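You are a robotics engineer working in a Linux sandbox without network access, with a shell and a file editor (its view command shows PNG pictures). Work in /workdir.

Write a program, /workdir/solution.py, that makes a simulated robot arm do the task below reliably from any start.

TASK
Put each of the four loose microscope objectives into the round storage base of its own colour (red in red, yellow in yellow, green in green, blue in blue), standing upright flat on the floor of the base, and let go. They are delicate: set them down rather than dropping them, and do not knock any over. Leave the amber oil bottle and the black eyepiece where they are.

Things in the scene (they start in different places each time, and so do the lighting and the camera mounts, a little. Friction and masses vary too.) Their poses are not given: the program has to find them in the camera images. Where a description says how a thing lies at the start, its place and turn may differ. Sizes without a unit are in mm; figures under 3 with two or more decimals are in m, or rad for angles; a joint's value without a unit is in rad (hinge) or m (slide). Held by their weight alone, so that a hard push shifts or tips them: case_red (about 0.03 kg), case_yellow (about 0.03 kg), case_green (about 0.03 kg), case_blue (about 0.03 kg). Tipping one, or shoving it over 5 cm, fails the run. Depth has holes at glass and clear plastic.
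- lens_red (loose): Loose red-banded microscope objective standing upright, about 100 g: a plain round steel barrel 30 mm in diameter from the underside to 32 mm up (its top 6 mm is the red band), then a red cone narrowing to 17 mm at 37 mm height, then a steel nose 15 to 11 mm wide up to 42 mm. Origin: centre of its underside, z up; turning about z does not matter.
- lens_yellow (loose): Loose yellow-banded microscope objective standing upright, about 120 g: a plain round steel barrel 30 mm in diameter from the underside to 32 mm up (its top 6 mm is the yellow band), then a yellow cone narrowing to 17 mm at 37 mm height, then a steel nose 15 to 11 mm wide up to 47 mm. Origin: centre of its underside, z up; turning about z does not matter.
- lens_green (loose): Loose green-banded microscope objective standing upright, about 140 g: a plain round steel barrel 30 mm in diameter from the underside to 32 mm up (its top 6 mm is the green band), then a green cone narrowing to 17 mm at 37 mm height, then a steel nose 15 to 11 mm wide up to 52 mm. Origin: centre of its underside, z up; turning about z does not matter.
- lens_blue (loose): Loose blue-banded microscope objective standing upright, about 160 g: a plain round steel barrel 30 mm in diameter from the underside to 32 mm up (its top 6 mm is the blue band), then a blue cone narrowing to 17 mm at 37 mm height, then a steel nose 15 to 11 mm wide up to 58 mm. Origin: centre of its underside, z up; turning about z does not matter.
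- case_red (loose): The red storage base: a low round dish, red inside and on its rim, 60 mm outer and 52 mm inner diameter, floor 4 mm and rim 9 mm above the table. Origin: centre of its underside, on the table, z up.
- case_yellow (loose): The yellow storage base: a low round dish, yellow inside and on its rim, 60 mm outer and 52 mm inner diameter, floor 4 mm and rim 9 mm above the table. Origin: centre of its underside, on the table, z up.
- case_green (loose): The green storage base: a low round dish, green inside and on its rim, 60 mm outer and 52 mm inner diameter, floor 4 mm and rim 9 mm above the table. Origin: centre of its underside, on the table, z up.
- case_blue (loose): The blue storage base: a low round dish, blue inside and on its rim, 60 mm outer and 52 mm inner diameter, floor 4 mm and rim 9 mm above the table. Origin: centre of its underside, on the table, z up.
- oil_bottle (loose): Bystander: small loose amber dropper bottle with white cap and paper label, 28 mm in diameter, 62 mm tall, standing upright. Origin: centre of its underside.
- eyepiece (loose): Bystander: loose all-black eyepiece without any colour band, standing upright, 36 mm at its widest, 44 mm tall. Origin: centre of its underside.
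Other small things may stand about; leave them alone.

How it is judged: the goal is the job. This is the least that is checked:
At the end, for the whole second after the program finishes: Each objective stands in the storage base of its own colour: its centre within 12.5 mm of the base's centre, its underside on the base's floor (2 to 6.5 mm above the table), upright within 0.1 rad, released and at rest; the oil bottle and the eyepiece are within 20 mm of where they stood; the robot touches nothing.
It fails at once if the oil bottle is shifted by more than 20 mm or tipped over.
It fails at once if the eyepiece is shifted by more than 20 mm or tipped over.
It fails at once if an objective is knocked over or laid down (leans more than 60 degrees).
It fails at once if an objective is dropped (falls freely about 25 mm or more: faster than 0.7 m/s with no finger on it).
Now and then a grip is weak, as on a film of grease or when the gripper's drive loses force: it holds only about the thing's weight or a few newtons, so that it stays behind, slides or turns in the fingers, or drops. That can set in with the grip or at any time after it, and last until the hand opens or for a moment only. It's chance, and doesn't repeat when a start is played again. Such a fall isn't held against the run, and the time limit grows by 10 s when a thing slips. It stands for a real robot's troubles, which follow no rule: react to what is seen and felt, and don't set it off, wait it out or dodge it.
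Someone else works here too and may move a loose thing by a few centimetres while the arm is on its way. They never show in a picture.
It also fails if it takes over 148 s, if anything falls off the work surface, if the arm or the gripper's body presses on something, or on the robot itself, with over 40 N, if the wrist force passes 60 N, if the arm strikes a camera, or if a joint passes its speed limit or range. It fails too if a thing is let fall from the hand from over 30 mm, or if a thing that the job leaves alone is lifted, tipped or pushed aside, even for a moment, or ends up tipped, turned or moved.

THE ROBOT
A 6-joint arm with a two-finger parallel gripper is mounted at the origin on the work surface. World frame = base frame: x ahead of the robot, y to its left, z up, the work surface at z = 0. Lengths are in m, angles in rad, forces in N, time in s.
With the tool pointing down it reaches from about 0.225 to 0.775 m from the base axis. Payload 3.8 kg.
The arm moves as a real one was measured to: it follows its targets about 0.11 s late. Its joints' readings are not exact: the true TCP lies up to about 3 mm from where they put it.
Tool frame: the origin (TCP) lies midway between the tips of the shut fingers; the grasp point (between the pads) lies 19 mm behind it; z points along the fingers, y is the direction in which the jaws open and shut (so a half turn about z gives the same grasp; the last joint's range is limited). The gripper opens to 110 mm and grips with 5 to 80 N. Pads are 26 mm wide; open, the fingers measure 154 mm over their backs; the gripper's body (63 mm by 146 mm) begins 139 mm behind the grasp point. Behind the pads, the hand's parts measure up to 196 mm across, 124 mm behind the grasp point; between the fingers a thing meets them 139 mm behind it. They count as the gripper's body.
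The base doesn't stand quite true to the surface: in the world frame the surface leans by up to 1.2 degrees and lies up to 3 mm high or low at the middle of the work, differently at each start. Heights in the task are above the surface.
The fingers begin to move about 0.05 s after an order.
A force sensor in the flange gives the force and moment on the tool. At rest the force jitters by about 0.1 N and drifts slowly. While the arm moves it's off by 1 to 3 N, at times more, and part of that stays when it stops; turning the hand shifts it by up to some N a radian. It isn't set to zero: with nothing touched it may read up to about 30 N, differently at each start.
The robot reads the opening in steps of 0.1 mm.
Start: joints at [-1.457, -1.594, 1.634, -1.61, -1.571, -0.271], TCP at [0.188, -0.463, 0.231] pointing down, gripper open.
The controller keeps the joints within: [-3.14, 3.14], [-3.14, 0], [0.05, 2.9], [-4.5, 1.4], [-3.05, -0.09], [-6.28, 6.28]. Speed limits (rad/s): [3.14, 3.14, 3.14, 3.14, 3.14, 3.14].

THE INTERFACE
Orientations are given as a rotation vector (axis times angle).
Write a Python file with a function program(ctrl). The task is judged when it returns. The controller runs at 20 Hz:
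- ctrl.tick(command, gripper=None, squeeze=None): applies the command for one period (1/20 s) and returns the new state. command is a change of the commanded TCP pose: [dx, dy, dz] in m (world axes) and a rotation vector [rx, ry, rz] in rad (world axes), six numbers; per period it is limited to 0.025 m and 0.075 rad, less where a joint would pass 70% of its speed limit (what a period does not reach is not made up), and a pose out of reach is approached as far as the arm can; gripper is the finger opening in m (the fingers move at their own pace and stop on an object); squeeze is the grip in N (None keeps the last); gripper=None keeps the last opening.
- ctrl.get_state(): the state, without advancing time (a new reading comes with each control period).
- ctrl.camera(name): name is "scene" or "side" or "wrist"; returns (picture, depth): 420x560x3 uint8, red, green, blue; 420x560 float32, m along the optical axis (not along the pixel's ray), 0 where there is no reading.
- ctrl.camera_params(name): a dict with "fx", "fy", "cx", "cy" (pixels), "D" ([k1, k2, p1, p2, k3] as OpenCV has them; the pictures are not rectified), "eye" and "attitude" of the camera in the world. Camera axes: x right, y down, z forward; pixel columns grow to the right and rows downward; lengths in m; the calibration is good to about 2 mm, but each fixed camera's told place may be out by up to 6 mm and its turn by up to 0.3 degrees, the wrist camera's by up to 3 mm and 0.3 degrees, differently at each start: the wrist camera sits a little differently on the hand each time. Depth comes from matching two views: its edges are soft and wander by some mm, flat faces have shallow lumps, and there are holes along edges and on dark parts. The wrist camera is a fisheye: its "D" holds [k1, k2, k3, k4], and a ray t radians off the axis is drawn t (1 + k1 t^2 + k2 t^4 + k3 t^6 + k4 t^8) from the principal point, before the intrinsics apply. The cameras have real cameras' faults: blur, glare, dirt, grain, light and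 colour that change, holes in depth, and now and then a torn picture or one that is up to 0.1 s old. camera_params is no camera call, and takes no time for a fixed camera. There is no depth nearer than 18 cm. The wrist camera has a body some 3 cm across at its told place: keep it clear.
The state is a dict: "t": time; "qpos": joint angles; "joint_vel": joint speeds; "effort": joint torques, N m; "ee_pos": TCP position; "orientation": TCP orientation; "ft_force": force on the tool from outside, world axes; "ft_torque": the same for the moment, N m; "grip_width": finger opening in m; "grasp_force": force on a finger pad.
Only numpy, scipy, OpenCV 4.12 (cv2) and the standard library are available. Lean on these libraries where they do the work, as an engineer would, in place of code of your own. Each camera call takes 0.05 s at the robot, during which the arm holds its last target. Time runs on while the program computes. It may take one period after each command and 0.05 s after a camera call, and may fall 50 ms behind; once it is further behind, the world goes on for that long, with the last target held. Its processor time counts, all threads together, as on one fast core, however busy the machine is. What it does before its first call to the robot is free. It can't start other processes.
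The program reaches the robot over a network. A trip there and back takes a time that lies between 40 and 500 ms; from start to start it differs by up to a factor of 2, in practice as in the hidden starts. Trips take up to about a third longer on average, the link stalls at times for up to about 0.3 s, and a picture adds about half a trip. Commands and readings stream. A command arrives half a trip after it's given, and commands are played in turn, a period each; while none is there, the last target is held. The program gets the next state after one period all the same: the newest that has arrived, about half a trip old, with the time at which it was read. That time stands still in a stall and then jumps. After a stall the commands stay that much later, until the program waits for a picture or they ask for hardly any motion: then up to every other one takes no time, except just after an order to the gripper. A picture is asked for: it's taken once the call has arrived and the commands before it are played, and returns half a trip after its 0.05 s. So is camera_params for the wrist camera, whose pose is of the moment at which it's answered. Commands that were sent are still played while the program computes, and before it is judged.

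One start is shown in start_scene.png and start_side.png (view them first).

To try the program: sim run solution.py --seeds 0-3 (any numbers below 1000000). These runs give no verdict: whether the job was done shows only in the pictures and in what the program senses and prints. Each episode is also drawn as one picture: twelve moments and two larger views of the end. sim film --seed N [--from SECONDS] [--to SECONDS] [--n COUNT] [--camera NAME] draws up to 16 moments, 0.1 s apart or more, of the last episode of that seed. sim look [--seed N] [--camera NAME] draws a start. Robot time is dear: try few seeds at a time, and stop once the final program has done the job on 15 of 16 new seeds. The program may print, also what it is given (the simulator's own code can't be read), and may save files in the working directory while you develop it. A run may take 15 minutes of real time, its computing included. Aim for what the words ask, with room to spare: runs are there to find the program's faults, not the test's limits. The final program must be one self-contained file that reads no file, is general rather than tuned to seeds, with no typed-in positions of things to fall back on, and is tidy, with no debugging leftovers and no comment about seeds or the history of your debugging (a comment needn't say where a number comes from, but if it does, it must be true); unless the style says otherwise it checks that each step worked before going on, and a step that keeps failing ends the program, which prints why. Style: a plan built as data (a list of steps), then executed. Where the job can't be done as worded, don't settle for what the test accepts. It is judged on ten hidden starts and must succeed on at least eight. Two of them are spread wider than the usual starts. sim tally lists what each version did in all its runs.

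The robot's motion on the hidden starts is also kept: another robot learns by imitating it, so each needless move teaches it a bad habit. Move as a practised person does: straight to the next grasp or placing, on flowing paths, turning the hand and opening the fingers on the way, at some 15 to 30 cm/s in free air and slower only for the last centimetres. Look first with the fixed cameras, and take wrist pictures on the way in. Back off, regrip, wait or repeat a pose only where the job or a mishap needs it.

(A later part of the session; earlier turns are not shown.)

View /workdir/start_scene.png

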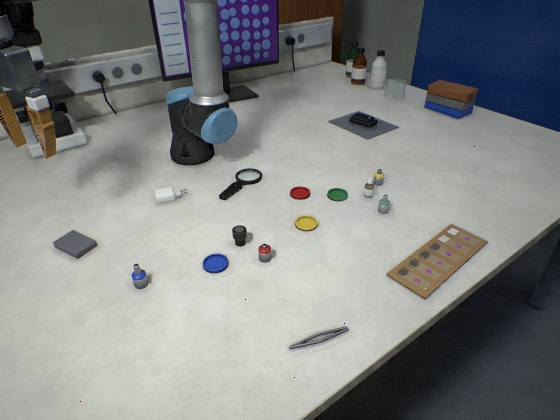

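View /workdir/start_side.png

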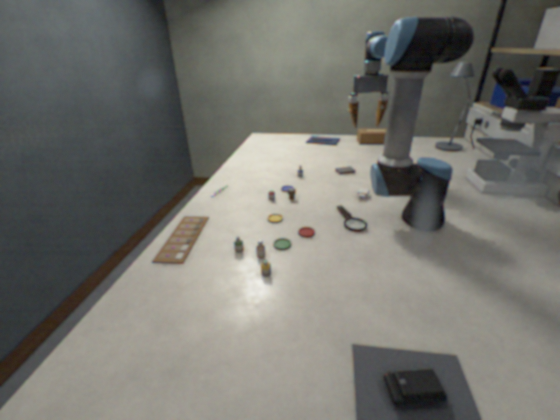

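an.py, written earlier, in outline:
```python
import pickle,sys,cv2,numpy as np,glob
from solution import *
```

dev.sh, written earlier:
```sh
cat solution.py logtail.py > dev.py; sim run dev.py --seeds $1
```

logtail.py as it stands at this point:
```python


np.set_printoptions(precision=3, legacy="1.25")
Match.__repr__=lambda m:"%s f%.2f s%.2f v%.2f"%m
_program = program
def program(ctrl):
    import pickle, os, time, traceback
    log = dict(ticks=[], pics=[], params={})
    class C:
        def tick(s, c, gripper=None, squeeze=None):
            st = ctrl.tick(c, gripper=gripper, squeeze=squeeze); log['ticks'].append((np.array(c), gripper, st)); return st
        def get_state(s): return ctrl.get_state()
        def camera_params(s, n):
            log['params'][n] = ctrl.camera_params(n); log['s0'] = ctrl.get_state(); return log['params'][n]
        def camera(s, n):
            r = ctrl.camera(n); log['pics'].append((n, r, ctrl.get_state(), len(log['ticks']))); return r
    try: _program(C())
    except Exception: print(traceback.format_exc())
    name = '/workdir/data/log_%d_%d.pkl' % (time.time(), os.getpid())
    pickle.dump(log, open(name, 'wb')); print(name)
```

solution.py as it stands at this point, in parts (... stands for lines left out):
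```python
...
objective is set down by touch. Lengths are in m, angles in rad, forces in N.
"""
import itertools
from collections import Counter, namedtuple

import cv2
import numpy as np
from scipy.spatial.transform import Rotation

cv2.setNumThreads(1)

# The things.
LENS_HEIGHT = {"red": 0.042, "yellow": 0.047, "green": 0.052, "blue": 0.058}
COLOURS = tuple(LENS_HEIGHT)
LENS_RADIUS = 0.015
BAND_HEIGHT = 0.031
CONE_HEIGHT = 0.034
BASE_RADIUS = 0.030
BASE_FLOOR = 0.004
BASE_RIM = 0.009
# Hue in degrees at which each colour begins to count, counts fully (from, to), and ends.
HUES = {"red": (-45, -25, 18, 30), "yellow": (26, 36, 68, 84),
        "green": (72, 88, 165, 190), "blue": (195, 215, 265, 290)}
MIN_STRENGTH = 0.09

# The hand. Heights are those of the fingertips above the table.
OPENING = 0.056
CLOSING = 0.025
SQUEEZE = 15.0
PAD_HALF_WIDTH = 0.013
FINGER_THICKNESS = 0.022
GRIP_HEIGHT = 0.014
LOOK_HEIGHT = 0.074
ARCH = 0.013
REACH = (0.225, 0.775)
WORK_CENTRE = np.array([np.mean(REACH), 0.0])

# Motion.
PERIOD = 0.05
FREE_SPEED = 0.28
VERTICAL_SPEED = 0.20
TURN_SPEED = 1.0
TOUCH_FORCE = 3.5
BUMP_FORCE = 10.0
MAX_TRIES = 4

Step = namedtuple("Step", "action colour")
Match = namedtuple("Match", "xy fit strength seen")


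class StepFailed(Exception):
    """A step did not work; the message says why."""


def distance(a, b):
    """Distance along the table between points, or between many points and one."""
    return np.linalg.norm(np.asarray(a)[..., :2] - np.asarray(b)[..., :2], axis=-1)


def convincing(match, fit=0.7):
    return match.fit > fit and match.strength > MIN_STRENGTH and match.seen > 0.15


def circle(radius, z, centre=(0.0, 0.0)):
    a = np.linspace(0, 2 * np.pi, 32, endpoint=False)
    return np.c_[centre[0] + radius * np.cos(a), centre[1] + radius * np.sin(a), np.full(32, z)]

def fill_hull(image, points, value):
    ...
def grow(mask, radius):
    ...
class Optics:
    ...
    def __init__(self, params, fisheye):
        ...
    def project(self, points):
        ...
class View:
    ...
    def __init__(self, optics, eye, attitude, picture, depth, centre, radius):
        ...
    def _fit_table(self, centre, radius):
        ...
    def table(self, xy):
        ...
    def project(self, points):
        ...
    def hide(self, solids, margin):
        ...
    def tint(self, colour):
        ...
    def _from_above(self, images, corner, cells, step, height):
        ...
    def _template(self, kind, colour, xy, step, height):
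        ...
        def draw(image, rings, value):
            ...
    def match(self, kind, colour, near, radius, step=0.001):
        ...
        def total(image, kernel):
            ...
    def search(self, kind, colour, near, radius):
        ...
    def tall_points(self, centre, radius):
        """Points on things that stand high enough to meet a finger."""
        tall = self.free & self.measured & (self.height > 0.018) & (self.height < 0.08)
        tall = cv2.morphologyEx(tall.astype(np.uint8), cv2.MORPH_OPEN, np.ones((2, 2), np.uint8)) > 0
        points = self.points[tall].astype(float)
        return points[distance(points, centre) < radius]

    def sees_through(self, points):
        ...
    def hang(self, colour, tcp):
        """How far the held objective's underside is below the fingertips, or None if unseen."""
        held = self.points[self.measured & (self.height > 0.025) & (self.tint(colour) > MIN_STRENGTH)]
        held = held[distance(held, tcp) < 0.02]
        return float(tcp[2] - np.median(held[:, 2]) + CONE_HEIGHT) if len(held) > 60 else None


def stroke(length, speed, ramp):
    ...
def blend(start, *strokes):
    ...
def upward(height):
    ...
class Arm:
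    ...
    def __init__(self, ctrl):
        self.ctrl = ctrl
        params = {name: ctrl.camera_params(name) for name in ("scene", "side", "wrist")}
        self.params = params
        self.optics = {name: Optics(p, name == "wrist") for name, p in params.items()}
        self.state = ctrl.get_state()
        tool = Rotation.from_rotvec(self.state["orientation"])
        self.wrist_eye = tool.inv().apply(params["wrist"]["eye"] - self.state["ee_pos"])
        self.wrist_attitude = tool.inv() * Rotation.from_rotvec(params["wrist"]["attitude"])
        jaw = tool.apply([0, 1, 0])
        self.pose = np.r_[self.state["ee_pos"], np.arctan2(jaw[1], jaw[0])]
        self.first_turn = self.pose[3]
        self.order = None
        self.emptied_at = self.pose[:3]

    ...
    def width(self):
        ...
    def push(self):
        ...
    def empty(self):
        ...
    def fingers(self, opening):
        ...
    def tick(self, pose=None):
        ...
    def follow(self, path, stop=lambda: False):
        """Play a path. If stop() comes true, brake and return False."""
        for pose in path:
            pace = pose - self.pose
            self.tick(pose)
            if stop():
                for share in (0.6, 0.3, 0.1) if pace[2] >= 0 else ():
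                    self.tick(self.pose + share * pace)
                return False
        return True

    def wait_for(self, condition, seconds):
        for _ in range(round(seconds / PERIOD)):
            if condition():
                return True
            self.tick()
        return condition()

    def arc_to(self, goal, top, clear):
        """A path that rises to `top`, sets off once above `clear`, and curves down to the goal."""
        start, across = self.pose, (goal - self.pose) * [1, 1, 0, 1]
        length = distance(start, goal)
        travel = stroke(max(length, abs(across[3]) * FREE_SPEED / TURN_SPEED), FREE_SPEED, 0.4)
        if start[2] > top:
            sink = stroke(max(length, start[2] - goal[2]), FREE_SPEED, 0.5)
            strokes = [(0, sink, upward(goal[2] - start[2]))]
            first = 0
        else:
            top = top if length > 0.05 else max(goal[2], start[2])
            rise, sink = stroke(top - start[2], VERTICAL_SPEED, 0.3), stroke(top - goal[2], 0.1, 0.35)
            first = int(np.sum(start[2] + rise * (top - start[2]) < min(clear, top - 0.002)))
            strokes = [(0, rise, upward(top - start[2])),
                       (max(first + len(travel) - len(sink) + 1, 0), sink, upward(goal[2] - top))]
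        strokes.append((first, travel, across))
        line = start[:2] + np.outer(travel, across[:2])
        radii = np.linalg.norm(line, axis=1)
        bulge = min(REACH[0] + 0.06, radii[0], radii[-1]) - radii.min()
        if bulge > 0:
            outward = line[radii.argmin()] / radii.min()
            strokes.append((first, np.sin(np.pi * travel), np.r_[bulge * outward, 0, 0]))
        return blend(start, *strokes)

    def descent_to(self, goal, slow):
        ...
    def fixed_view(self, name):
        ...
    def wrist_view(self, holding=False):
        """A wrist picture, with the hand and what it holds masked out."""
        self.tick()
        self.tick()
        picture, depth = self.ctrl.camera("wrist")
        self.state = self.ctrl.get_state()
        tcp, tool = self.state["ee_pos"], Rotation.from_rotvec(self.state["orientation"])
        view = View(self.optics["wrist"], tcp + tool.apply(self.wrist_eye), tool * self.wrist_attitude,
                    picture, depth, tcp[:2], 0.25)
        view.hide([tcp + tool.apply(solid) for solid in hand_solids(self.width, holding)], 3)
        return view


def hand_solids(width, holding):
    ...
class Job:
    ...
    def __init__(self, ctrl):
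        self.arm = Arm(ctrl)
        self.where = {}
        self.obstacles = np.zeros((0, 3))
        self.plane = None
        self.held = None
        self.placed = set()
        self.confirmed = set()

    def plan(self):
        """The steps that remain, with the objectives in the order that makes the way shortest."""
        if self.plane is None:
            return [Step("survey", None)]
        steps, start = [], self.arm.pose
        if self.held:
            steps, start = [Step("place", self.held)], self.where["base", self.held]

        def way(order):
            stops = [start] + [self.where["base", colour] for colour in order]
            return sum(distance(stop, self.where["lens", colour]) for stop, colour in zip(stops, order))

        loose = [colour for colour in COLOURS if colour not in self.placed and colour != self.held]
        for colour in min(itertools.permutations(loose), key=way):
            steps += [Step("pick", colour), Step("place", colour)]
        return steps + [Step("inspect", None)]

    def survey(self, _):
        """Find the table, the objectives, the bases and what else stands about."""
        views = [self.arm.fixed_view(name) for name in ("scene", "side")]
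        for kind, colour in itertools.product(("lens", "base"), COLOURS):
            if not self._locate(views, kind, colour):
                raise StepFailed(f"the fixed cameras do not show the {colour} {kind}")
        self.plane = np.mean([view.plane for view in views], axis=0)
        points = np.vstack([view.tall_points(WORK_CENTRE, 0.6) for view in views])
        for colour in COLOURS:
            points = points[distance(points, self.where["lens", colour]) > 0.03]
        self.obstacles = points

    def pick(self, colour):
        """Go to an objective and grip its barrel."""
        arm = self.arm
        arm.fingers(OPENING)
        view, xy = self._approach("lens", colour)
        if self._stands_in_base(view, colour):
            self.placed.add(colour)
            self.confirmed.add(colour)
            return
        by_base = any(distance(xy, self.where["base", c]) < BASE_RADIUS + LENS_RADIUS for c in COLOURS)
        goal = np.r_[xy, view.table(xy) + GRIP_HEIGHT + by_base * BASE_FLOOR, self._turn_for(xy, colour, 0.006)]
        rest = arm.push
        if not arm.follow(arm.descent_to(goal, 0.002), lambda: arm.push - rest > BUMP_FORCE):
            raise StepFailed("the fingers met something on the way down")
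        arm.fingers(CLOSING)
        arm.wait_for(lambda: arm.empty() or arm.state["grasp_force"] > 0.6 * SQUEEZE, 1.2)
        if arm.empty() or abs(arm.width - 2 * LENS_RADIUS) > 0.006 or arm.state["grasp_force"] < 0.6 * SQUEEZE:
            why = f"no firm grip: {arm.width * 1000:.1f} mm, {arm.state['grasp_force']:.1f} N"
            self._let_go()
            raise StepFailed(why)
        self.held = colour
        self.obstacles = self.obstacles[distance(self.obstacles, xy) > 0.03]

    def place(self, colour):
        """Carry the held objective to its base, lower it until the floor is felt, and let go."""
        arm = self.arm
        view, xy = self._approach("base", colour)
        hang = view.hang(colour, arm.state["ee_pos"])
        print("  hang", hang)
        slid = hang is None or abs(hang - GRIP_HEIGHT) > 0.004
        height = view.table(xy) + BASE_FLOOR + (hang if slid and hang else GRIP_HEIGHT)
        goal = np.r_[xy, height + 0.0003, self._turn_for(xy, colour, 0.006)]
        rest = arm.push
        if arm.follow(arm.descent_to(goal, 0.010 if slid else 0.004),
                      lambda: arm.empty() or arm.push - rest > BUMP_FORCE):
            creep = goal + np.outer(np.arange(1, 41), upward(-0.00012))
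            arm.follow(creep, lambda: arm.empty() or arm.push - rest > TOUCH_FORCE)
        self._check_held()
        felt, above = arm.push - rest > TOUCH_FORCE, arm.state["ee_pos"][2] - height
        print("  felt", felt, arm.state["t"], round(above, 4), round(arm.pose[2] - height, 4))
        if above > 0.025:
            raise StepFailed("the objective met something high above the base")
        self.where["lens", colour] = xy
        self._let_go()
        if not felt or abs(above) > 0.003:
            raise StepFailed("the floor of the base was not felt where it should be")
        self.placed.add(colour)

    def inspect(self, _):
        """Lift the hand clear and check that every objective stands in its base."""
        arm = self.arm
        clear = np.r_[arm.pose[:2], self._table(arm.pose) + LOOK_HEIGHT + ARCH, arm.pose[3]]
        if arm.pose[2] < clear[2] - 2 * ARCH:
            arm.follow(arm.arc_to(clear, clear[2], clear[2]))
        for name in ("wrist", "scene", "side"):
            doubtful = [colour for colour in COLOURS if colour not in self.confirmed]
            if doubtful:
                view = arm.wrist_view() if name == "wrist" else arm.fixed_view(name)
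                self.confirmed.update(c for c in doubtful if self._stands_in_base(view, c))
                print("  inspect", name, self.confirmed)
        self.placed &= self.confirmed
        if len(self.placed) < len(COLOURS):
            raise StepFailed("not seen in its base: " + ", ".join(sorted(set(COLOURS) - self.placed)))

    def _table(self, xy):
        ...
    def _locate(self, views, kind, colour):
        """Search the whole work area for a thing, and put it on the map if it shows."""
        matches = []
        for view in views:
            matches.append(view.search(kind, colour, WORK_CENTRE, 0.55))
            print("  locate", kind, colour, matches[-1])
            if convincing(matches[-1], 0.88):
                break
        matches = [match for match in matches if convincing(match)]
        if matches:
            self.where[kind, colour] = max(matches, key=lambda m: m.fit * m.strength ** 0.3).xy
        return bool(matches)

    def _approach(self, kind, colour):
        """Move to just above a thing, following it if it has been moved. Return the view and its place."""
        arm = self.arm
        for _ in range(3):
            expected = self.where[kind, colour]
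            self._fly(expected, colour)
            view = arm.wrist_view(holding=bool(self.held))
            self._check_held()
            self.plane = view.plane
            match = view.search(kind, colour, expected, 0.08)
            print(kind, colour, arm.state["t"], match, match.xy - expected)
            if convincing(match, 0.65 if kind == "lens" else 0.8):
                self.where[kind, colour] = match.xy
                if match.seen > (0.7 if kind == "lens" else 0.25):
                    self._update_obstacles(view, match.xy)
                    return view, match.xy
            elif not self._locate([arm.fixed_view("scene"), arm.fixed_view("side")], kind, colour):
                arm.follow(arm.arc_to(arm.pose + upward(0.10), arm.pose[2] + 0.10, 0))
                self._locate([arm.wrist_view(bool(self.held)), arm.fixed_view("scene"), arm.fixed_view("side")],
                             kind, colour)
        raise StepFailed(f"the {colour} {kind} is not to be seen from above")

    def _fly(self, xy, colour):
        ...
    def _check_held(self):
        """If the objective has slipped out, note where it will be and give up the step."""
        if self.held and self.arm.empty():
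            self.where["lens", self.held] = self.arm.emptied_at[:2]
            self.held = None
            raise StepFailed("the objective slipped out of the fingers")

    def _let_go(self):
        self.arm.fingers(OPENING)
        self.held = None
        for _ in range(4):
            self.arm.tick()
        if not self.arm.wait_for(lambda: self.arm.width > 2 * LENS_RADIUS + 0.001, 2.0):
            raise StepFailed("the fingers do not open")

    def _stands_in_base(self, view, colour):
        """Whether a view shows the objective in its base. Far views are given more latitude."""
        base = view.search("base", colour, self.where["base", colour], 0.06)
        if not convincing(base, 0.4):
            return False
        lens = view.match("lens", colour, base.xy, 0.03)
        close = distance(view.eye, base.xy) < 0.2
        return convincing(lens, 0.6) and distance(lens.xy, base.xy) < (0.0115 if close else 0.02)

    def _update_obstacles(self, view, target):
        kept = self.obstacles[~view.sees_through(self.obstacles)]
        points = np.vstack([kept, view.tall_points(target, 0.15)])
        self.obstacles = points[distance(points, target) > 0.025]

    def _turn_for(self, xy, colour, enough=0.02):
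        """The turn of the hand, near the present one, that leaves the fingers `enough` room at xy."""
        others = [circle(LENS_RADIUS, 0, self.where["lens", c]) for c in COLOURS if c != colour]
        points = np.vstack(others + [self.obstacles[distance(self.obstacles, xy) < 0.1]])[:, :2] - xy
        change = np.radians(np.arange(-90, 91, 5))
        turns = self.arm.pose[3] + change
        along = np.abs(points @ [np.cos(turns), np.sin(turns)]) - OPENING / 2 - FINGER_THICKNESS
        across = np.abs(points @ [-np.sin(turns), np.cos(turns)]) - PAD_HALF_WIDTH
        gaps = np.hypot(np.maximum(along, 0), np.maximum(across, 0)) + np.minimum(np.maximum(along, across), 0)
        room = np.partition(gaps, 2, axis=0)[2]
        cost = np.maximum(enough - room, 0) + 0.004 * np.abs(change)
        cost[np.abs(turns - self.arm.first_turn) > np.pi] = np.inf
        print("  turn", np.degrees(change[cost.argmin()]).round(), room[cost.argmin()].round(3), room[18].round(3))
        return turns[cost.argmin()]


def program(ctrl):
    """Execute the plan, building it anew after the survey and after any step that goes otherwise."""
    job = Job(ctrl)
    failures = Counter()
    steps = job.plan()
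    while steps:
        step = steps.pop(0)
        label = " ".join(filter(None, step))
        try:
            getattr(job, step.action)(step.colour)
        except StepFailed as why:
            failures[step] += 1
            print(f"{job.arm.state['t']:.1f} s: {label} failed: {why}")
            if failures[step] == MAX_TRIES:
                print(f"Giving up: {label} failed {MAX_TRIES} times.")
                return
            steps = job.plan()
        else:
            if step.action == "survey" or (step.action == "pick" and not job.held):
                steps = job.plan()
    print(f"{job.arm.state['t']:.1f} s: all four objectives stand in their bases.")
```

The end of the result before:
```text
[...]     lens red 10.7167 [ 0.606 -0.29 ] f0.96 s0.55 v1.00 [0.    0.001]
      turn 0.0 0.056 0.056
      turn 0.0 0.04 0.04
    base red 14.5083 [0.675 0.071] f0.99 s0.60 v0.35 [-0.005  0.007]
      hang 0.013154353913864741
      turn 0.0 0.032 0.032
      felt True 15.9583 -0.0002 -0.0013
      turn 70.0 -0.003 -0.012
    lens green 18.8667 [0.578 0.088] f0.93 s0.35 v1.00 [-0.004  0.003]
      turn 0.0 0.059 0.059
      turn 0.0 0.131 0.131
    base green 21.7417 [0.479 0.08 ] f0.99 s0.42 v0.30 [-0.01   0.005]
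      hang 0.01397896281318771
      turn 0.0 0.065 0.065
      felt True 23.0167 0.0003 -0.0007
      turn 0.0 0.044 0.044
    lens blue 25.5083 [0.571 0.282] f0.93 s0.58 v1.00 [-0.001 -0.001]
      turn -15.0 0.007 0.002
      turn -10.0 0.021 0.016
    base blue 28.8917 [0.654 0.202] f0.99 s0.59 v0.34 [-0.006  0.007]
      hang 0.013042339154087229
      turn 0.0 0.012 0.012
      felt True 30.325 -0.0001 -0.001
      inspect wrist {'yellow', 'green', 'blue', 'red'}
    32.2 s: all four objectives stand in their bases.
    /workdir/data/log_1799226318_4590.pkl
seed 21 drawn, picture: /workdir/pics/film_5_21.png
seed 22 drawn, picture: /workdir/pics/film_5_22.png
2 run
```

```bash
cd /workdir; cat > t2.py <<'E'
from an import *
T=[]
for f in sorted(glob.glob('data/log*'))[-3:]:
    L=pickle.load(open(f,'rb'));V=list(views(L))
    im=np.full((900,600,3),255,np.uint8)
    px=lambda p:(int((p[0]-.2)*1000),int((.45-p[1])*1000))
    for (n,v,st),col in zip(V[:3],[(255,0,0),(0,160,0),(0,0,255)]):
        for p in v.tall_points(WORK_CENTRE,.6): cv2.circle(im,px(p),1,col,-1)
    for c in COLOURS: cv2.circle(im,px(V[0][1].search('lens',c,WORK_CENTRE,.55).xy),15,(0,0,0),2)
    T.append(im)
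cv2.imwrite('pics/a.png',np.hstack(T))
L=pickle.load(open('data/log_1799226338_4589.pkl','rb'))
p=L['s0']['ee_pos'].copy()
for c,g,s in L['ticks'][:175]:
    p+=c[:3]
    if 5<s['t']<7:print('%.2f'%s['t'],(p*1e3).round(1),(s['ee_pos']*1e3).round(1),g,'%.1f %.1f'%(s['grip_width']*1e3,s['grasp_force']),s['ft_force'].round(1))
E
python3 t2.py
```

View /workdir/pics/a.png

```text
5.03 [374.  272.   19.2] [374.1 272.1  43.9] None 56.0 0.0 [-10.4  11.2  -0.5]
5.08 [374.  272.   18.8] [374.  272.   36.8] None 56.0 0.0 [-10.5  11.2  -1.3]
5.14 [374.  272.   18.8] [373.9 272.   29.7] 0.025 56.0 0.0 [-10.4  11.8  -1.7]
5.19 [374.  272.   18.8] [373.8 271.9  25.1] None 56.0 0.0 [-10.4  10.8  -3.1]
5.23 [374.  272.   18.8] [373.8 271.9  22.3] None 56.0 0.0 [-11.6   9.9  -2.7]
5.29 [374.  272.   18.8] [373.8 271.9  20.1] None 56.0 0.0 [-10.6  10.   -2.1]
5.33 [374.  272.   18.8] [373.8 271.9  19.3] None 49.2 0.0 [-11.1  10.2  -1.9]
5.38 [374.  272.   18.8] [373.9 271.9  18.9] None 36.9 0.0 [-10.9  10.2  -1. ]
5.43 [374.  272.   18.8] [373.9 272.   18.8] None 28.5 3.6 [-10.3  10.   -0.7]
5.48 [374.  272.   18.8] [374.  272.   18.8] None 27.4 15.0 [-11.1  10.3  -0.4]
5.53 [374.  272.   19.3] [374.  272.   18.8] None 27.4 15.0 [-11.3  10.1  -0. ]
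5.58 [374.  272.   21.6] [374.  272.   18.8] None 27.4 15.0 [-11.4  10.2  -0.2]
5.63 [374.  272.   26.6] [374.  272.   18.8] None 26.5 15.0 [-11.4  10.   -0.9]
5.68 [374.  272.   34.3] [374.  272.   18.8] None 26.5 15.0 [-11.3  10.3  -0.9]
5.73 [374.  272.   43.8] [373.9 272.   18.9] None 26.5 15.0 [-10.9  10.5  -2.9]
5.78 [374.  272.   53.8] [373.8 271.9  19.5] None 26.5 15.0 [-10.3  10.   -4.1]
5.83 [374.  272.   63.8] [373.6 271.9  21.6] None 26.3 15.0 [-10.1   9.7  -4.2]
5.89 [374.1 271.7  73.8] [373.5 271.8  26.9] None 25.7 14.4 [-10.1   9.5  -5.7]
5.94 [374.7 270.1  83.6] [373.6 271.8  33.9] None 25.4 5.9 [-11.8  10.8  -3.5]
5.98 [376.1 266.4  92.5] [373.8 271.9  41. ] None 25.2 0.0 [-11.7  10.1  -2.4]
6.04 [376.9 264.1  97.8] [374.  272.   52.1] None 25.1 0.0 [-12.9   8.8  -2.4]
6.08 [377.4 263.  100.5] [374.1 271.9  60.3] None 25.0 0.0 [-11.9  11.6  -1. ]
6.12 [377.5 262.7 101.3] [374.3 271.6  68.6] None 25.0 0.0 [-12.   11.   -0.4]
6.19 [377.4 262.9 101.1] [375.2 269.6  81.5] 0.056 25.0 0.0 [-12.4  12.3  -1.2]
6.23 [377.1 263.7 100.3] [376.1 267.6  88.5] None 25.0 0.0 [-11.8  10.3  -0.2]
6.29 [376.4 265.3  98.4] [377.1 265.2  95.5] None 25.0 0.0 [-11.7   9.9  -0.3]
6.34 [375.6 267.3  95.4] [377.5 263.9  98.9] None 25.0 0.0 [-11.3   9.8  -0.2]
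6.39 [374.8 269.3  91.6] [377.6 263.3 100.4] None 31.8 0.0 [-11.1  10.3  -1.1]
6.44 [374.2 270.8  87.6] [377.5 263.4 100.7] None 46.1 0.0 [-11.  10.  -1.]
6.48 [373.9 271.7  83.9] [377.2 263.9 100.1] None 51.9 0.0 [-10.6   9.7  -0.8]
6.54 [373.8 271.9  81.2] [376.6 265.4  98.2] None 54.8 0.0 [-10.2   9.8  -0.7]
6.59 [373.8 271.9  79.5] [375.9 267.1  95.4] None 55.6 0.0 [-9.9 11.5 -1.1]
6.62 [373.8 271.9  78.9] [375.4 268.3  93.2] None 55.8 0.0 [-11.   11.   -1.1]
6.69 [373.8 271.9  78.8] [374.5 270.3  88.3] None 56.0 0.0 [-11.5  10.   -0.8]
6.74 [373.8 271.9  78.8] [374.1 271.2  84.9] None 56.0 0.0 [-11.9  10.4  -1.6]
6.78 [373.8 271.9  78.8] [373.8 271.6  82.6] None 56.0 0.0 [-11.6  10.1  -1.7]
```

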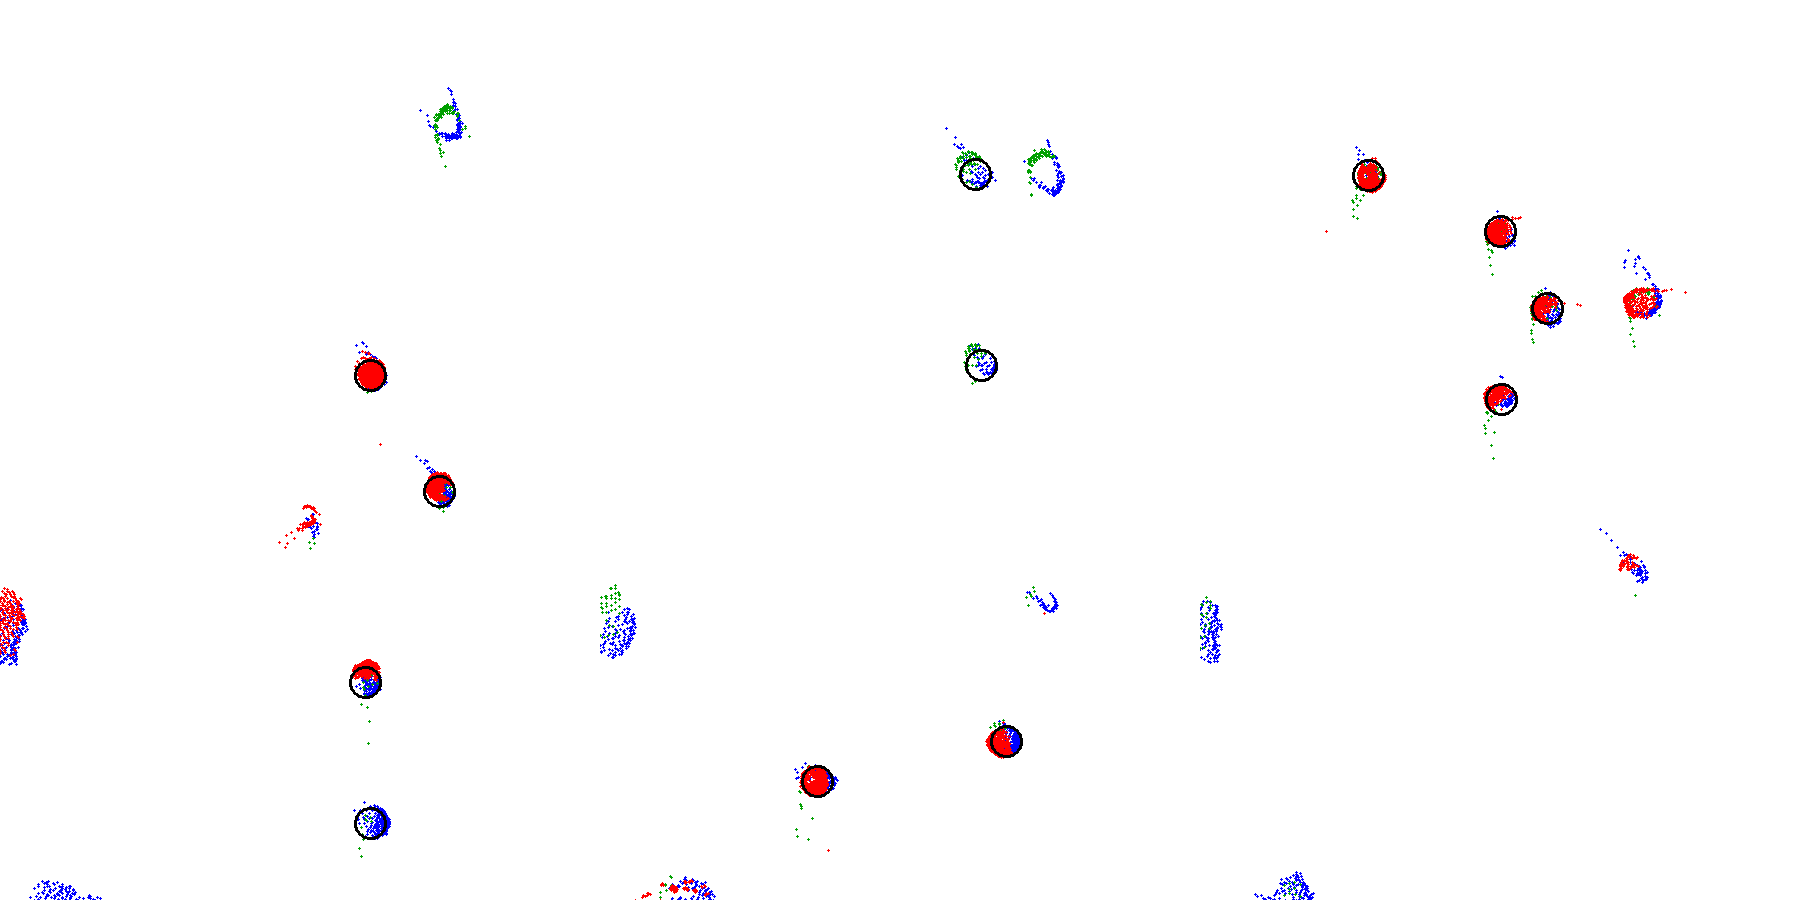

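```bash
cd /workdir; python3 - <<'E'
s=open('solution.py').read()
def rep(a,b):
    global s
    assert s.count(a)==1,a
    s=s.replace(a,b)
rep('from scipy.spatial.transform','from scipy.spatial import cKDTree\nfrom scipy.spatial.transform')
rep('''        """Points on things that stand high enough to meet a finger."""''','''        """Points on things that stand high enough to meet a finger, less the strays of soft edges."""''')
rep('''        tall = cv2.morphologyEx(tall.astype(np.uint8), cv2.MORPH_OPEN, np.ones((2, 2), np.uint8)) > 0
''','')
rep('''        return points[distance(points, centre) < radius]
''','''        points = points[distance(points, centre) < radius]
        eighth_nearest = cKDTree(points[:, :2]).query(points[:, :2], [8])[0][:, 0]
        return points[eighth_nearest < 0.005]
''')
rep('''                    self._update_obstacles(view, match.xy)
''','''                    kept = self.obstacles[~view.sees_through(self.obstacles)]
                    self.obstacles = np.vstack([kept, view.tall_points(match.xy, 0.15)])
''')
a=s.index('    def _update_obstacles');b=s.index('    def _turn_for');s=s[:a]+s[b:]
rep('''        points = np.vstack(others + [self.obstacles[distance(self.obstacles, xy) < 0.1]])[:, :2] - xy
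''','''        apart = distance(self.obstacles, xy)
        points = np.vstack(others + [self.obstacles[(apart > 0.028) & (apart < 0.1)]])[:, :2] - xy
''')
rep('''            arm.follow(creep, lambda: arm.empty() or arm.push - rest > TOUCH_FORCE)
        self._check_held()
        felt, above = arm.push - rest > TOUCH_FORCE, arm.state["ee_pos"][2] - height
''','''            arm.follow(creep, lambda: arm.empty() or touched())
        self._check_held()
        felt, above = touched(), arm.state["ee_pos"][2] - height
''')
rep('''        if arm.follow(arm.descent_to(goal, 0.010 if slid else 0.004),
                      lambda: arm.empty() or arm.push - rest > BUMP_FORCE):
''','''
        def touched():
            near = arm.state["ee_pos"][2] - height < 0.002
            return arm.push - rest > (TOUCH_FORCE if near else BUMP_FORCE)

        if arm.follow(arm.descent_to(goal, 0.010 if slid else 0.004), lambda: arm.empty() or touched()):
''')
open('solution.py','w').write(s)
E
sh dev.sh 2-5 | grep -v "locate.*f0.9"
```

```bash
cd /workdir; cat > t3.py <<'E'
# best lens match on every tall thing that is not that lens
from an import *
from scipy.cluster.hierarchy import fclusterdata
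for f in sorted(glob.glob('data/log*')):
    L=pickle.load(open(f,'rb'));V=list(views(L))
    lens=[V[0][1].search('lens',c,WORK_CENTRE,.55).xy for c in COLOURS]
    P=np.vstack([v.tall_points(WORK_CENTRE,.45) for _,v,_ in V[:2]]);P=P[(P[:,0]>.28)&(P[:,0]<.78)&(abs(P[:,1])<.42)]
    for l in lens:P=P[distance(P,l)>.035]
    lab=fclusterdata(P[:,:2],.02,'distance');S=[P[lab==k,:2].mean(0) for k in set(lab) if (lab==k).sum()>10]
    for s in S:
        out=[]
        for n,v,st in V:
            if n=='wrist' and distance(v.eye,s)>.2: continue
            ms=[(v.match('lens',c,s,.018),c) for c in COLOURS]
            m,c=max(ms,key=lambda x:x[0].fit*max(x[0].strength,0)**.3)
            if m.seen>.5 and m.strength>.04:out.append('%s:%s %.2f/%.2f'%(n[:2],c[0],m.fit,m.strength))
        print(f[-8:],s.round(2),*out)
E
python3 t3.py
```

```text
seed 2: ran (40.43 s, 0.61 s of it while the program computed)
  peaks (forces smoothed over 0.04 s; joint_speed as a share of its limit): {'wrist_N': 11.73, 'joint_speed': 0.28}; upsets: ['lens_red was moved 19 mm at 2.8 s']
  printed:
      locate lens yellow [0.479 0.065] f0.88 s0.40 v1.00
      locate lens green [ 0.438 -0.279] f0.85 s0.20 v1.00
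      locate lens green [ 0.451 -0.278] f0.75 s0.15 v1.00
      locate lens blue [0.571 0.084] f0.83 s0.13 v1.00
      locate lens blue [0.583 0.082] f0.83 s0.25 v1.00
      locate base green [0.491 0.387] f0.74 s0.19 v1.00
      turn 0.0 0.099 0.099
    lens red 3.7417 [ 0.601 -0.348] f0.94 s0.42 v1.00 [ 0.019 -0.01 ]
      turn 0.0 0.12 0.12
      turn 0.0 0.192 0.192
    base red 8.725 [0.537 0.304] f0.98 s0.44 v0.45 [-0.003  0.002]
      hang 0.01327298467060059
      turn 0.0 0.194 0.194
      felt True 10.0417 0.0001 -0.0009
      turn -30.0 0.022 0.001
    lens yellow 12.55 [0.481 0.065] f0.93 s0.38 v1.00 [0.002 0.   ]
      turn 0.0 0.02 0.02
      turn 0.0 0.047 0.047
    14.7 s: place yellow failed: the objective slipped out of the fingers
      turn -5.0 0.023 0.02
    lens yellow 15.875 [0.481 0.065] f0.92 s0.38 v1.00 [0. 0.]
      turn 0.0 0.021 0.021
      turn 0.0 0.047 0.047
    base yellow 19.2583 [0.69  0.052] f0.99 s0.50 v0.44 [0.    0.004]
      hang 0.012794123561036264
      turn 0.0 0.046 0.046
      felt True 20.7417 -0.0001 -0.0013
      turn 0.0 0.046 0.046
    lens blue 22.7917 [0.574 0.083] f0.93 s0.33 v1.00 [-0.009  0.001]
      turn 0.0 0.055 0.055
      turn 0.0 0.165 0.165
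    base blue 26.2 [ 0.489 -0.092] f0.98 s0.42 v0.50 [0.    0.001]
      hang 0.012740606838697696
      turn 0.0 0.048 0.048
      felt True 27.5417 0.0001 -0.0009
      turn 0.0 0.166 0.166
    lens green 29.8917 [ 0.443 -0.279] f0.93 s0.22 v1.00 [0.005 0.   ]
      turn 0.0 0.165 0.165
      turn 0.0 0.049 0.049
    base green 35.1333 [0.489 0.39 ] f0.98 s0.28 v0.59 [-0.008 -0.001]
      hang 0.012576131962275972
      turn 0.0 0.047 0.047
      felt True 36.475 -0.0001 -0.001
      inspect wrist {'red', 'yellow', 'green'}
      inspect scene {'red', 'yellow', 'blue', 'green'}
    38.9 s: all four objectives stand in their bases.
    /workdir/data/log_1799226537_7231.pkl
seed 3: ran (35.61 s, 0.62 s of it while the program computed)
  peaks (forces smoothed over 0.04 s; joint_speed as a share of its limit): {'wrist_N': 8.83, 'joint_speed': 0.3}; upsets: ['lens_red was moved 25 mm at 5.8 s']
  printed:
      turn -15.0 0.023 0.011
    lens blue 3.3833 [ 0.529 -0.158] f0.91 s0.44 v1.00 [0.005 0.003]
      turn 0.0 0.02 0.02
      turn 0.0 0.255 0.255
    base blue 7.6083 [0.346 0.323] f0.99 s0.52 v0.43 [-0.001  0.004]
      hang 0.012624709280628449
      turn 0.0 0.259 0.259
      felt True 8.875 0.0001 -0.0007
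      turn 0.0 0.083 0.083
    lens yellow 11.4167 [0.561 0.095] f0.96 s0.46 v1.00 [0.004 0.001]
      turn 0.0 0.079 0.079
      turn 0.0 0.033 0.033
    13.2 s: place yellow failed: the objective slipped out of the fingers
      turn 0.0 0.079 0.079
    lens yellow 14.2083 [0.561 0.096] f0.96 s0.47 v1.00 [0.    0.001]
      turn 0.0 0.079 0.079
      turn 0.0 0.033 0.033
    base yellow 16.9917 [0.531 0.215] f0.99 s0.52 v0.41 [-0.002  0.005]
      hang 0.012937232479878324
      turn 0.0 0.032 0.032
      felt True 18.2917 -0.0001 -0.0008
      turn 25.0 0.013 0.008
    lens red 20.3083 [0.671 0.197] f0.96 s0.53 v1.00 [-0.009  0.022]
      turn 0.0 0.082 0.082
      turn 0.0 0.093 0.093
    base red 23.6583 [0.523 0.023] f0.99 s0.59 v0.40 [-0.002  0.005]
      hang 0.013046255064335863
      turn 0.0 0.098 0.098
      felt True 24.9083 0.0001 -0.0007
      turn 0.0 0.098 0.098
    lens green 26.85 [ 0.556 -0.106] f0.94 s0.34 v1.00 [0.003 0.001]
      turn 0.0 0.099 0.099
      turn 0.0 0.329 0.329
    base green 30.275 [ 0.355 -0.331] f0.99 s0.42 v0.45 [-0.003  0.002]
      hang 0.013199354960818727
      turn 0.0 0.328 0.328
      felt True 31.575 0.0 -0.0008
      inspect wrist {'green'}
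      inspect scene {'red', 'yellow', 'green'}
      inspect side {'blue', 'red', 'yellow', 'green'}
    34.2 s: all four objectives stand in their bases.
    /workdir/data/log_1799226527_7234.pkl
seed 4: ran (31.32 s, 0.63 s of it while the program computed)
  peaks (forces smoothed over 0.04 s; joint_speed as a share of its limit): {'wrist_N': 7.21, 'joint_speed': 0.26}
  printed:
      turn 0.0 0.058 0.058
    lens green 3.2917 [ 0.524 -0.198] f0.90 s0.26 v1.00 [0.004 0.002]
      turn 0.0 0.058 0.058
      turn 0.0 0.048 0.048
    base green 6.3417 [ 0.646 -0.196] f0.98 s0.36 v0.44 [0.001 0.004]
      hang 0.014216932719111036
      turn 0.0 0.045 0.045
      felt True 7.6 0.0002 -0.0007
      turn 0.0 0.045 0.045
    lens yellow 9.25 [ 0.658 -0.11 ] f0.93 s0.44 v1.00 [0.003 0.004]
      turn 0.0 0.047 0.047
      turn 0.0 0.185 0.185
    base yellow 12.7917 [ 0.425 -0.37 ] f0.99 s0.51 v0.50 [-0.003  0.   ]
      hang 0.01303000923375626
      turn 0.0 0.185 0.185
      felt True 14.15 -0.0001 -0.0009
      turn 0.0 0.154 0.154
    lens blue 16.4 [ 0.44  -0.139] f0.91 s0.37 v1.00 [0.003 0.003]
      turn 0.0 0.153 0.153
      turn 0.0 0.112 0.112
    base blue 20.5333 [0.589 0.372] f0.98 s0.49 v0.30 [-0.002  0.01 ]
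      hang 0.013078585553900846
      turn 0.0 0.122 0.122
      felt True 21.9333 -0.0002 -0.0009
      turn 0.0 0.122 0.122
    lens red 23.8583 [0.591 0.215] f0.96 s0.47 v1.00 [0.003 0.004]
      turn 0.0 0.119 0.119
      turn 0.0 0.175 0.175
    base red 26.5667 [0.494 0.168] f0.99 s0.55 v0.32 [-0.003  0.009]
      hang 0.013309674030642607
      turn 0.0 0.167 0.167
      felt True 27.8667 0.0 -0.0007
      inspect wrist {'red'}
      inspect scene {'yellow', 'blue', 'green', 'red'}
    29.8 s: all four objectives stand in their bases.
    /workdir/data/log_1799226511_7235.pkl
seed 5: ran (33.22 s, 0.36 s of it while the program computed)
  peaks (forces smoothed over 0.04 s; joint_speed as a share of its limit): {'wrist_N': 9.49, 'joint_speed': 0.25}
  printed:
      turn 0.0 0.253 0.253
    lens yellow 3.1167 [ 0.414 -0.222] f0.94 s0.51 v1.00 [0.003 0.001]
      turn 0.0 0.25 0.25
      turn 0.0 0.177 0.177
    base yellow 6.2417 [ 0.471 -0.036] f0.99 s0.55 v0.45 [-0.001  0.003]
      hang 0.014212051417487659
      turn 0.0 0.179 0.179
      felt True 7.4417 0.0003 -0.0005
      turn 0.0 0.05 0.05
    lens red 10.2333 [0.501 0.313] f0.95 s0.56 v1.00 [0.003 0.001]
      turn 0.0 0.048 0.048
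      turn 0.0 0.064 0.064
    base red 14.3583 [ 0.581 -0.141] f0.98 s0.66 v0.47 [-0.001  0.002]
      hang 0.01451197566093379
      turn 0.0 0.065 0.065
      felt True 15.8083 -0.0002 -0.0011
      turn 0.0 0.065 0.065
    lens green 17.825 [ 0.706 -0.098] f0.93 s0.32 v1.00 [0.003 0.   ]
      turn 0.0 0.067 0.067
      turn 0.0 0.079 0.079
    base green 21.4917 [0.508 0.191] f0.98 s0.41 v0.42 [-0.002  0.004]
      hang 0.015086300036773567
      turn 0.0 0.077 0.077
      felt True 22.8333 -0.0 -0.0009
      turn 0.0 0.077 0.077
    lens blue 24.9 [0.611 0.293] f0.91 s0.48 v1.00 [0.003 0.001]
      turn 0.0 0.08 0.08
      turn 0.0 0.149 0.149
    base blue 28.125 [0.688 0.103] f0.98 s0.58 v0.43 [-0.001  0.004]
      hang 0.014306049129368462
      turn 0.0 0.145 0.145
      felt True 29.475 -0.0001 -0.0009
      inspect wrist {'red', 'yellow', 'blue'}
      inspect scene {'green', 'red', 'yellow', 'blue'}
    31.8 s: all four objectives stand in their bases.
    /workdir/data/log_1799226505_7232.pkl
seed 2 drawn, picture: /workdir/pics/film_9_2.png
seed 3 drawn, picture: /workdir/pics/film_9_3.png
seed 4 drawn, picture: /workdir/pics/film_9_4.png
seed 5 drawn, picture: /workdir/pics/film_9_5.png
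4 run
```

```text
3165.pkl [0.65 0.33] sc:y 0.74/0.07 si:r 0.72/0.06 sc:y 0.64/0.05 si:r 0.70/0.05
3165.pkl [ 0.51 -0.08] sc:r 0.75/0.06 si:r 0.72/0.05 wr:r 0.77/0.05 wr:r 0.80/0.06 sc:r 0.80/0.12 si:y 0.62/0.04
4590.pkl [ 0.65 -0.16] sc:r 0.75/0.05 si:r 0.70/0.06 wr:r 0.76/0.07 wr:r 0.81/0.09
4590.pkl [0.65 0.28] sc:y 0.73/0.33 wr:b 0.76/0.07
4589.pkl [ 0.64 -0.12] si:r 0.59/0.06 wr:r 0.76/0.14
4589.pkl [0.65 0.15] sc:b 0.66/0.08 si:b 0.77/0.07 sc:b 0.63/0.07
7232.pkl [ 0.66 -0.3 ]
7235.pkl [ 0.46 -0.02] si:r 0.78/0.14 sc:r 0.76/0.09
7235.pkl [0.48 0.29] sc:r 0.75/0.11 si:r 0.67/0.10 wr:r 0.79/0.08 sc:r 0.81/0.14
7234.pkl [ 0.6  -0.24] sc:r 0.80/0.16 wr:b 0.77/0.05 wr:b 0.77/0.05 sc:r 0.75/0.17
7231.pkl [ 0.61 -0.1 ] sc:r 0.75/0.10 si:r 0.81/0.10 wr:r 0.76/0.04 wr:r 0.77/0.04 wr:r 0.77/0.10 wr:r 0.79/0.12 sc:r 0.76/0.13
7231.pkl [0.44 0.02] sc:y 0.64/0.12 si:b 0.62/0.04 sc:r 0.71/0.12
```

```bash
cd /workdir; python3 - <<'E'
import re
s=open('solution.py').read()
def rep(a,b):
    global s
    assert s.count(a)==1,a
    s=s.replace(a,b)
s=''.join(l for l in s.splitlines(True) if not re.match(r'\s*print\(("  |kind, colour)',l))
rep('MIN_STRENGTH = 0.09\n','''# Least colour contrast of a real match; higher for the colours that amber glass resembles.
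MIN_STRENGTH = {"red": 0.16, "yellow": 0.15, "green": 0.08, "blue": 0.09}
''')
rep('''def convincing(match, fit=0.7):
    return match.fit > fit and match.strength > MIN_STRENGTH and match.seen > 0.15
''','''def convincing(match, colour, fit):
    return match.fit > fit and match.strength > MIN_STRENGTH[colour] and match.seen > 0.15
''')
rep('self.tint(colour) > MIN_STRENGTH)','self.tint(colour) > 0.1)')
rep('convincing(matches[-1], 0.88)','convincing(matches[-1], colour, 0.88)')
rep('if convincing(match)]','if convincing(match, colour, 0.7)]')
rep('convincing(match, 0.65 if','convincing(match, colour, 0.68 if')
rep('convincing(base, 0.4)','convincing(base, colour, 0.4)')
rep('convincing(lens, 0.6)','convincing(lens, colour, 0.6)')
rep('''Match = namedtuple(''','''# fit: correlation with the outline; strength: colour contrast; seen: share of it that is in view.
Match = namedtuple(''')
rep('''CLOSING = 0.025
''','''CLOSING = 0.025  # less than the barrel, more than the nose
''')
rep('''        params = {name: ctrl.camera_params(name) for name in ("scene", "side", "wrist")}
        self.params = params
''','''        self.params = params = {name: ctrl.camera_params(name) for name in ("scene", "side", "wrist")}
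''')
rep('''        """Play a path. If stop() comes true, brake and return False."""''','''        """Play a path. If stop() comes true, halt (at once if going down) and return False."""''')
rep('''                for share in (0.6, 0.3, 0.1) if pace[2] >= 0 else ():
                    self.tick(self.pose + share * pace)
''','''                if pace[2] >= 0:
                    for share in (0.6, 0.3, 0.1):
                        self.tick(self.pose + share * pace)
''')
rep('''        strokes.append((first, travel, across))
''','''        strokes.append((first, travel, across))
        # Bend the way outward where it would pass too near the robot's own axis.
''')
rep('''        self.tick()
        self.tick()
        picture''','''        self.pause(0.1)
        picture''')
rep('''        view = View(self.optics["wrist"], tcp''','''        if np.linalg.norm(tcp - self.pose[:3]) > 0.003 and np.abs(self.state["joint_vel"]).max() < 0.005:
            self.pose[:3] = tcp  # the arm has come to rest short of its target
        view = View(self.optics["wrist"], tcp''')
rep('''    def wait_for(''','''    def pause(self, seconds):
        self.wait_for(lambda: False, seconds)

    def wait_for(''')
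rep('''        for _ in range(4):
            self.arm.tick()
''','')
rep('''    def plan(self):
        """The steps that remain, with the objectives in the order that makes the way shortest."""
        if self.plane is None:''','''    def plan(self, first=None):
        """The steps that remain, in the order that makes the way shortest; `first` goes ahead."""
        if not self.surveyed:''')
rep('''        self.plane = None
''','''        self.plane = None
        self.surveyed = False
''')
rep('''        for colour in min(itertools.permutations(loose), key=way):
''','''        orders = [order for order in itertools.permutations(loose) if first not in order[1:]]
        for colour in min(orders, key=way):
''')
a=s.index('        for kind, colour in itertools.product');b=s.index('        points = np.vstack([view.tall_points(WORK')
s=s[:a]+'''        self.plane = np.mean([view.plane for view in views], axis=0)
        missing = [thing for thing in itertools.product(("lens", "base"), COLOURS)
                   if not self._locate(views, *thing)]
        if missing:
            above = np.r_[WORK_CENTRE, OVERVIEW_HEIGHT, self.arm.pose[3]]
            self.arm.follow(self.arm.arc_to(above, above[2], 0))
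            views.append(self.arm.wrist_view())
            for kind, colour in missing:
                if not self._locate(views[-1:], kind, colour):
                    raise StepFailed(f"no camera shows the {colour} {kind}")
'''+s[b:]
rep('''        self.obstacles = points

''','''        self.obstacles = points
        self.surveyed = True

''')
rep('ARCH = 0.013\n','ARCH = 0.013  # how much higher than that the hand crosses the table\nOVERVIEW_HEIGHT = 0.18\n')
rep('''                arm.follow(arm.arc_to(arm.pose + upward(0.10), arm.pose[2] + 0.10, 0))
''','''                arm.rise_to(OVERVIEW_HEIGHT)
''')
rep('''        clear = np.r_[arm.pose[:2], self._table(arm.pose) + LOOK_HEIGHT + ARCH, arm.pose[3]]
        if arm.pose[2] < clear[2] - 2 * ARCH:
            arm.follow(arm.arc_to(clear, clear[2], clear[2]))
''','''        arm.rise_to(self._table(arm.pose) + LOOK_HEIGHT)
''')
rep('''    def arc_to(''','''    def rise_to(self, z):
        rise = z - self.pose[2]
        if rise > 0.005:
            self.follow(blend(self.pose, (0, stroke(rise, VERTICAL_SPEED, 0.3), upward(rise))))

    def arc_to(''')
a=s.index('        arm.fingers(CLOSING)');b=s.index('        self.held = colour')
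s=s[:a]+'''        if not self._grip() and not self._grip():
            raise StepFailed("the grip stays weak")
'''+s[b:]
rep('''    def _let_go(self):''','''    def _grip(self):
        """Shut the fingers on the barrel. If the grip is weak, open them again and return False."""
        arm = self.arm
        arm.fingers(CLOSING)
        arm.wait_for(lambda: arm.empty() or arm.state["grasp_force"] > 0.5, 2.0)
        firm = not arm.empty() and arm.wait_for(lambda: arm.state["grasp_force"] > 0.6 * SQUEEZE, 0.5)
        if arm.empty() or arm.width > 2 * LENS_RADIUS + 0.002:
            why = f"the fingers stopped at {arm.width * 1000:.0f} mm, not on the barrel"
            self._let_go()
            raise StepFailed(why)
        if not firm:
            self._let_go()
        return firm

    def _let_go(self):''')
rep('self.arm.width > 2 * LENS_RADIUS + 0.001, 2.0','self.arm.width > 2 * LENS_RADIUS + 0.004, 2.0')
rep('''            steps = job.plan()
        else:''','''            steps = job.plan(first=step.colour)
        else:''')
open('solution.py','w').write(s)
E
cat > logtail.py <<'E'


np.set_printoptions(precision=3, legacy="1.25")
Match.__repr__=lambda m:"%s f%.2f s%.2f v%.2f"%m
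_ap=Job._approach
def _ap2(self,kind,colour):
    e=self.where[kind,colour];v,xy=_ap(self,kind,colour)
    print(' ',kind,colour,self.arm.state['t'],v.match(kind,colour,xy,.002),xy-e,v.hang(colour,self.arm.state['ee_pos']) if self.held else '');return v,xy
Job._approach=_ap2
#INJECT
_program = program
def program(ctrl):
    import pickle, os, time, traceback
    log = dict(ticks=[], pics=[], params={})
    class C:
        def tick(s, c, gripper=None, squeeze=None):
            st = ctrl.tick(c, gripper=gripper, squeeze=squeeze); log['ticks'].append((np.array(c), gripper, st)); return st
        def get_state(s): return ctrl.get_state()
        def camera_params(s, n):
            log['params'][n] = ctrl.camera_params(n); log['s0'] = ctrl.get_state(); return log['params'][n]
        def camera(s, n):
            r = ctrl.camera(n); log['pics'].append((n, r, ctrl.get_state(), len(log['ticks']))); print('   cam',n) if n!='wrist' else 0; return r
    try: _program(C())
    except Exception: print(traceback.format_exc())
    name = '/workdir/data/log_%d_%d.pkl' % (time.time(), os.getpid())
    pickle.dump(log, open(name, 'wb')); print(name)
E
cat > inject.py <<'E'

# fault injection: one thing missed by the fixed cameras, and every map entry 45 mm stale
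_sv=Job.survey;_lo=Job._locate
def _lo2(self,views,kind,colour):
    if not self.surveyed and len(views)==2 and (kind,colour)==('base','green'): return False
    return _lo(self,views,kind,colour)
Job._locate=_lo2
def _sv2(self,_):
    _sv(self,_)
    for i,c in enumerate(COLOURS):
        a=i*np.pi/2+.2
        for k in('lens','base'): self.where[k,c]=self.where[k,c]+.045*np.array([np.cos(a),np.sin(a)])
Job.survey=_sv2
E
cat solution.py logtail.py inject.py > dev.py; sim run dev.py --seeds 24
```

```text
seed 24: ran (43.2 s, 0.47 s of it while the program computed)
  peaks (forces smoothed over 0.04 s; joint_speed as a share of its limit): {'wrist_N': 10.06, 'joint_speed': 0.24}; upsets: ['lens_red was moved 35 mm at 2.8 s']
  printed:
       cam scene
       cam side
      lens yellow 5.125 [ 0.493 -0.041] f0.93 s0.41 v1.00 [ 0.014 -0.044] 
      base yellow 8.2417 [ 0.485 -0.193] f0.98 s0.48 v1.00 [ 0.009 -0.043] 0.013209301792876466
       cam scene
       cam side
      lens red 13.6667 [ 0.552 -0.201] f0.95 s0.45 v1.00 [-0.07  -0.022] 
       cam scene
       cam side
      base red 18.8917 [0.571 0.103] f0.98 s0.52 v0.47 [-0.043 -0.004] 0.013184225963838558
      lens blue 24.025 [0.343 0.358] f0.81 s0.14 v1.00 [-0.007  0.048] 
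       cam scene
       cam side
      base blue 29.8417 [0.655 0.05 ] f0.98 s0.41 v0.45 [-0.009  0.049] 0.013675853475245733
      lens green 33.7333 [0.516 0.314] f0.80 s0.16 v1.00 [0.048 0.012] 
      base green 38.5 [ 0.396 -0.23 ] f0.97 s0.32 v1.00 [0.044 0.006] 0.013556165356438388
       cam scene
    41.7 s: all four objectives stand in their bases.
    /workdir/data/log_1799226752_12437.pkl
seed 24 drawn, picture: /workdir/pics/film_10_24.png
1 run
```

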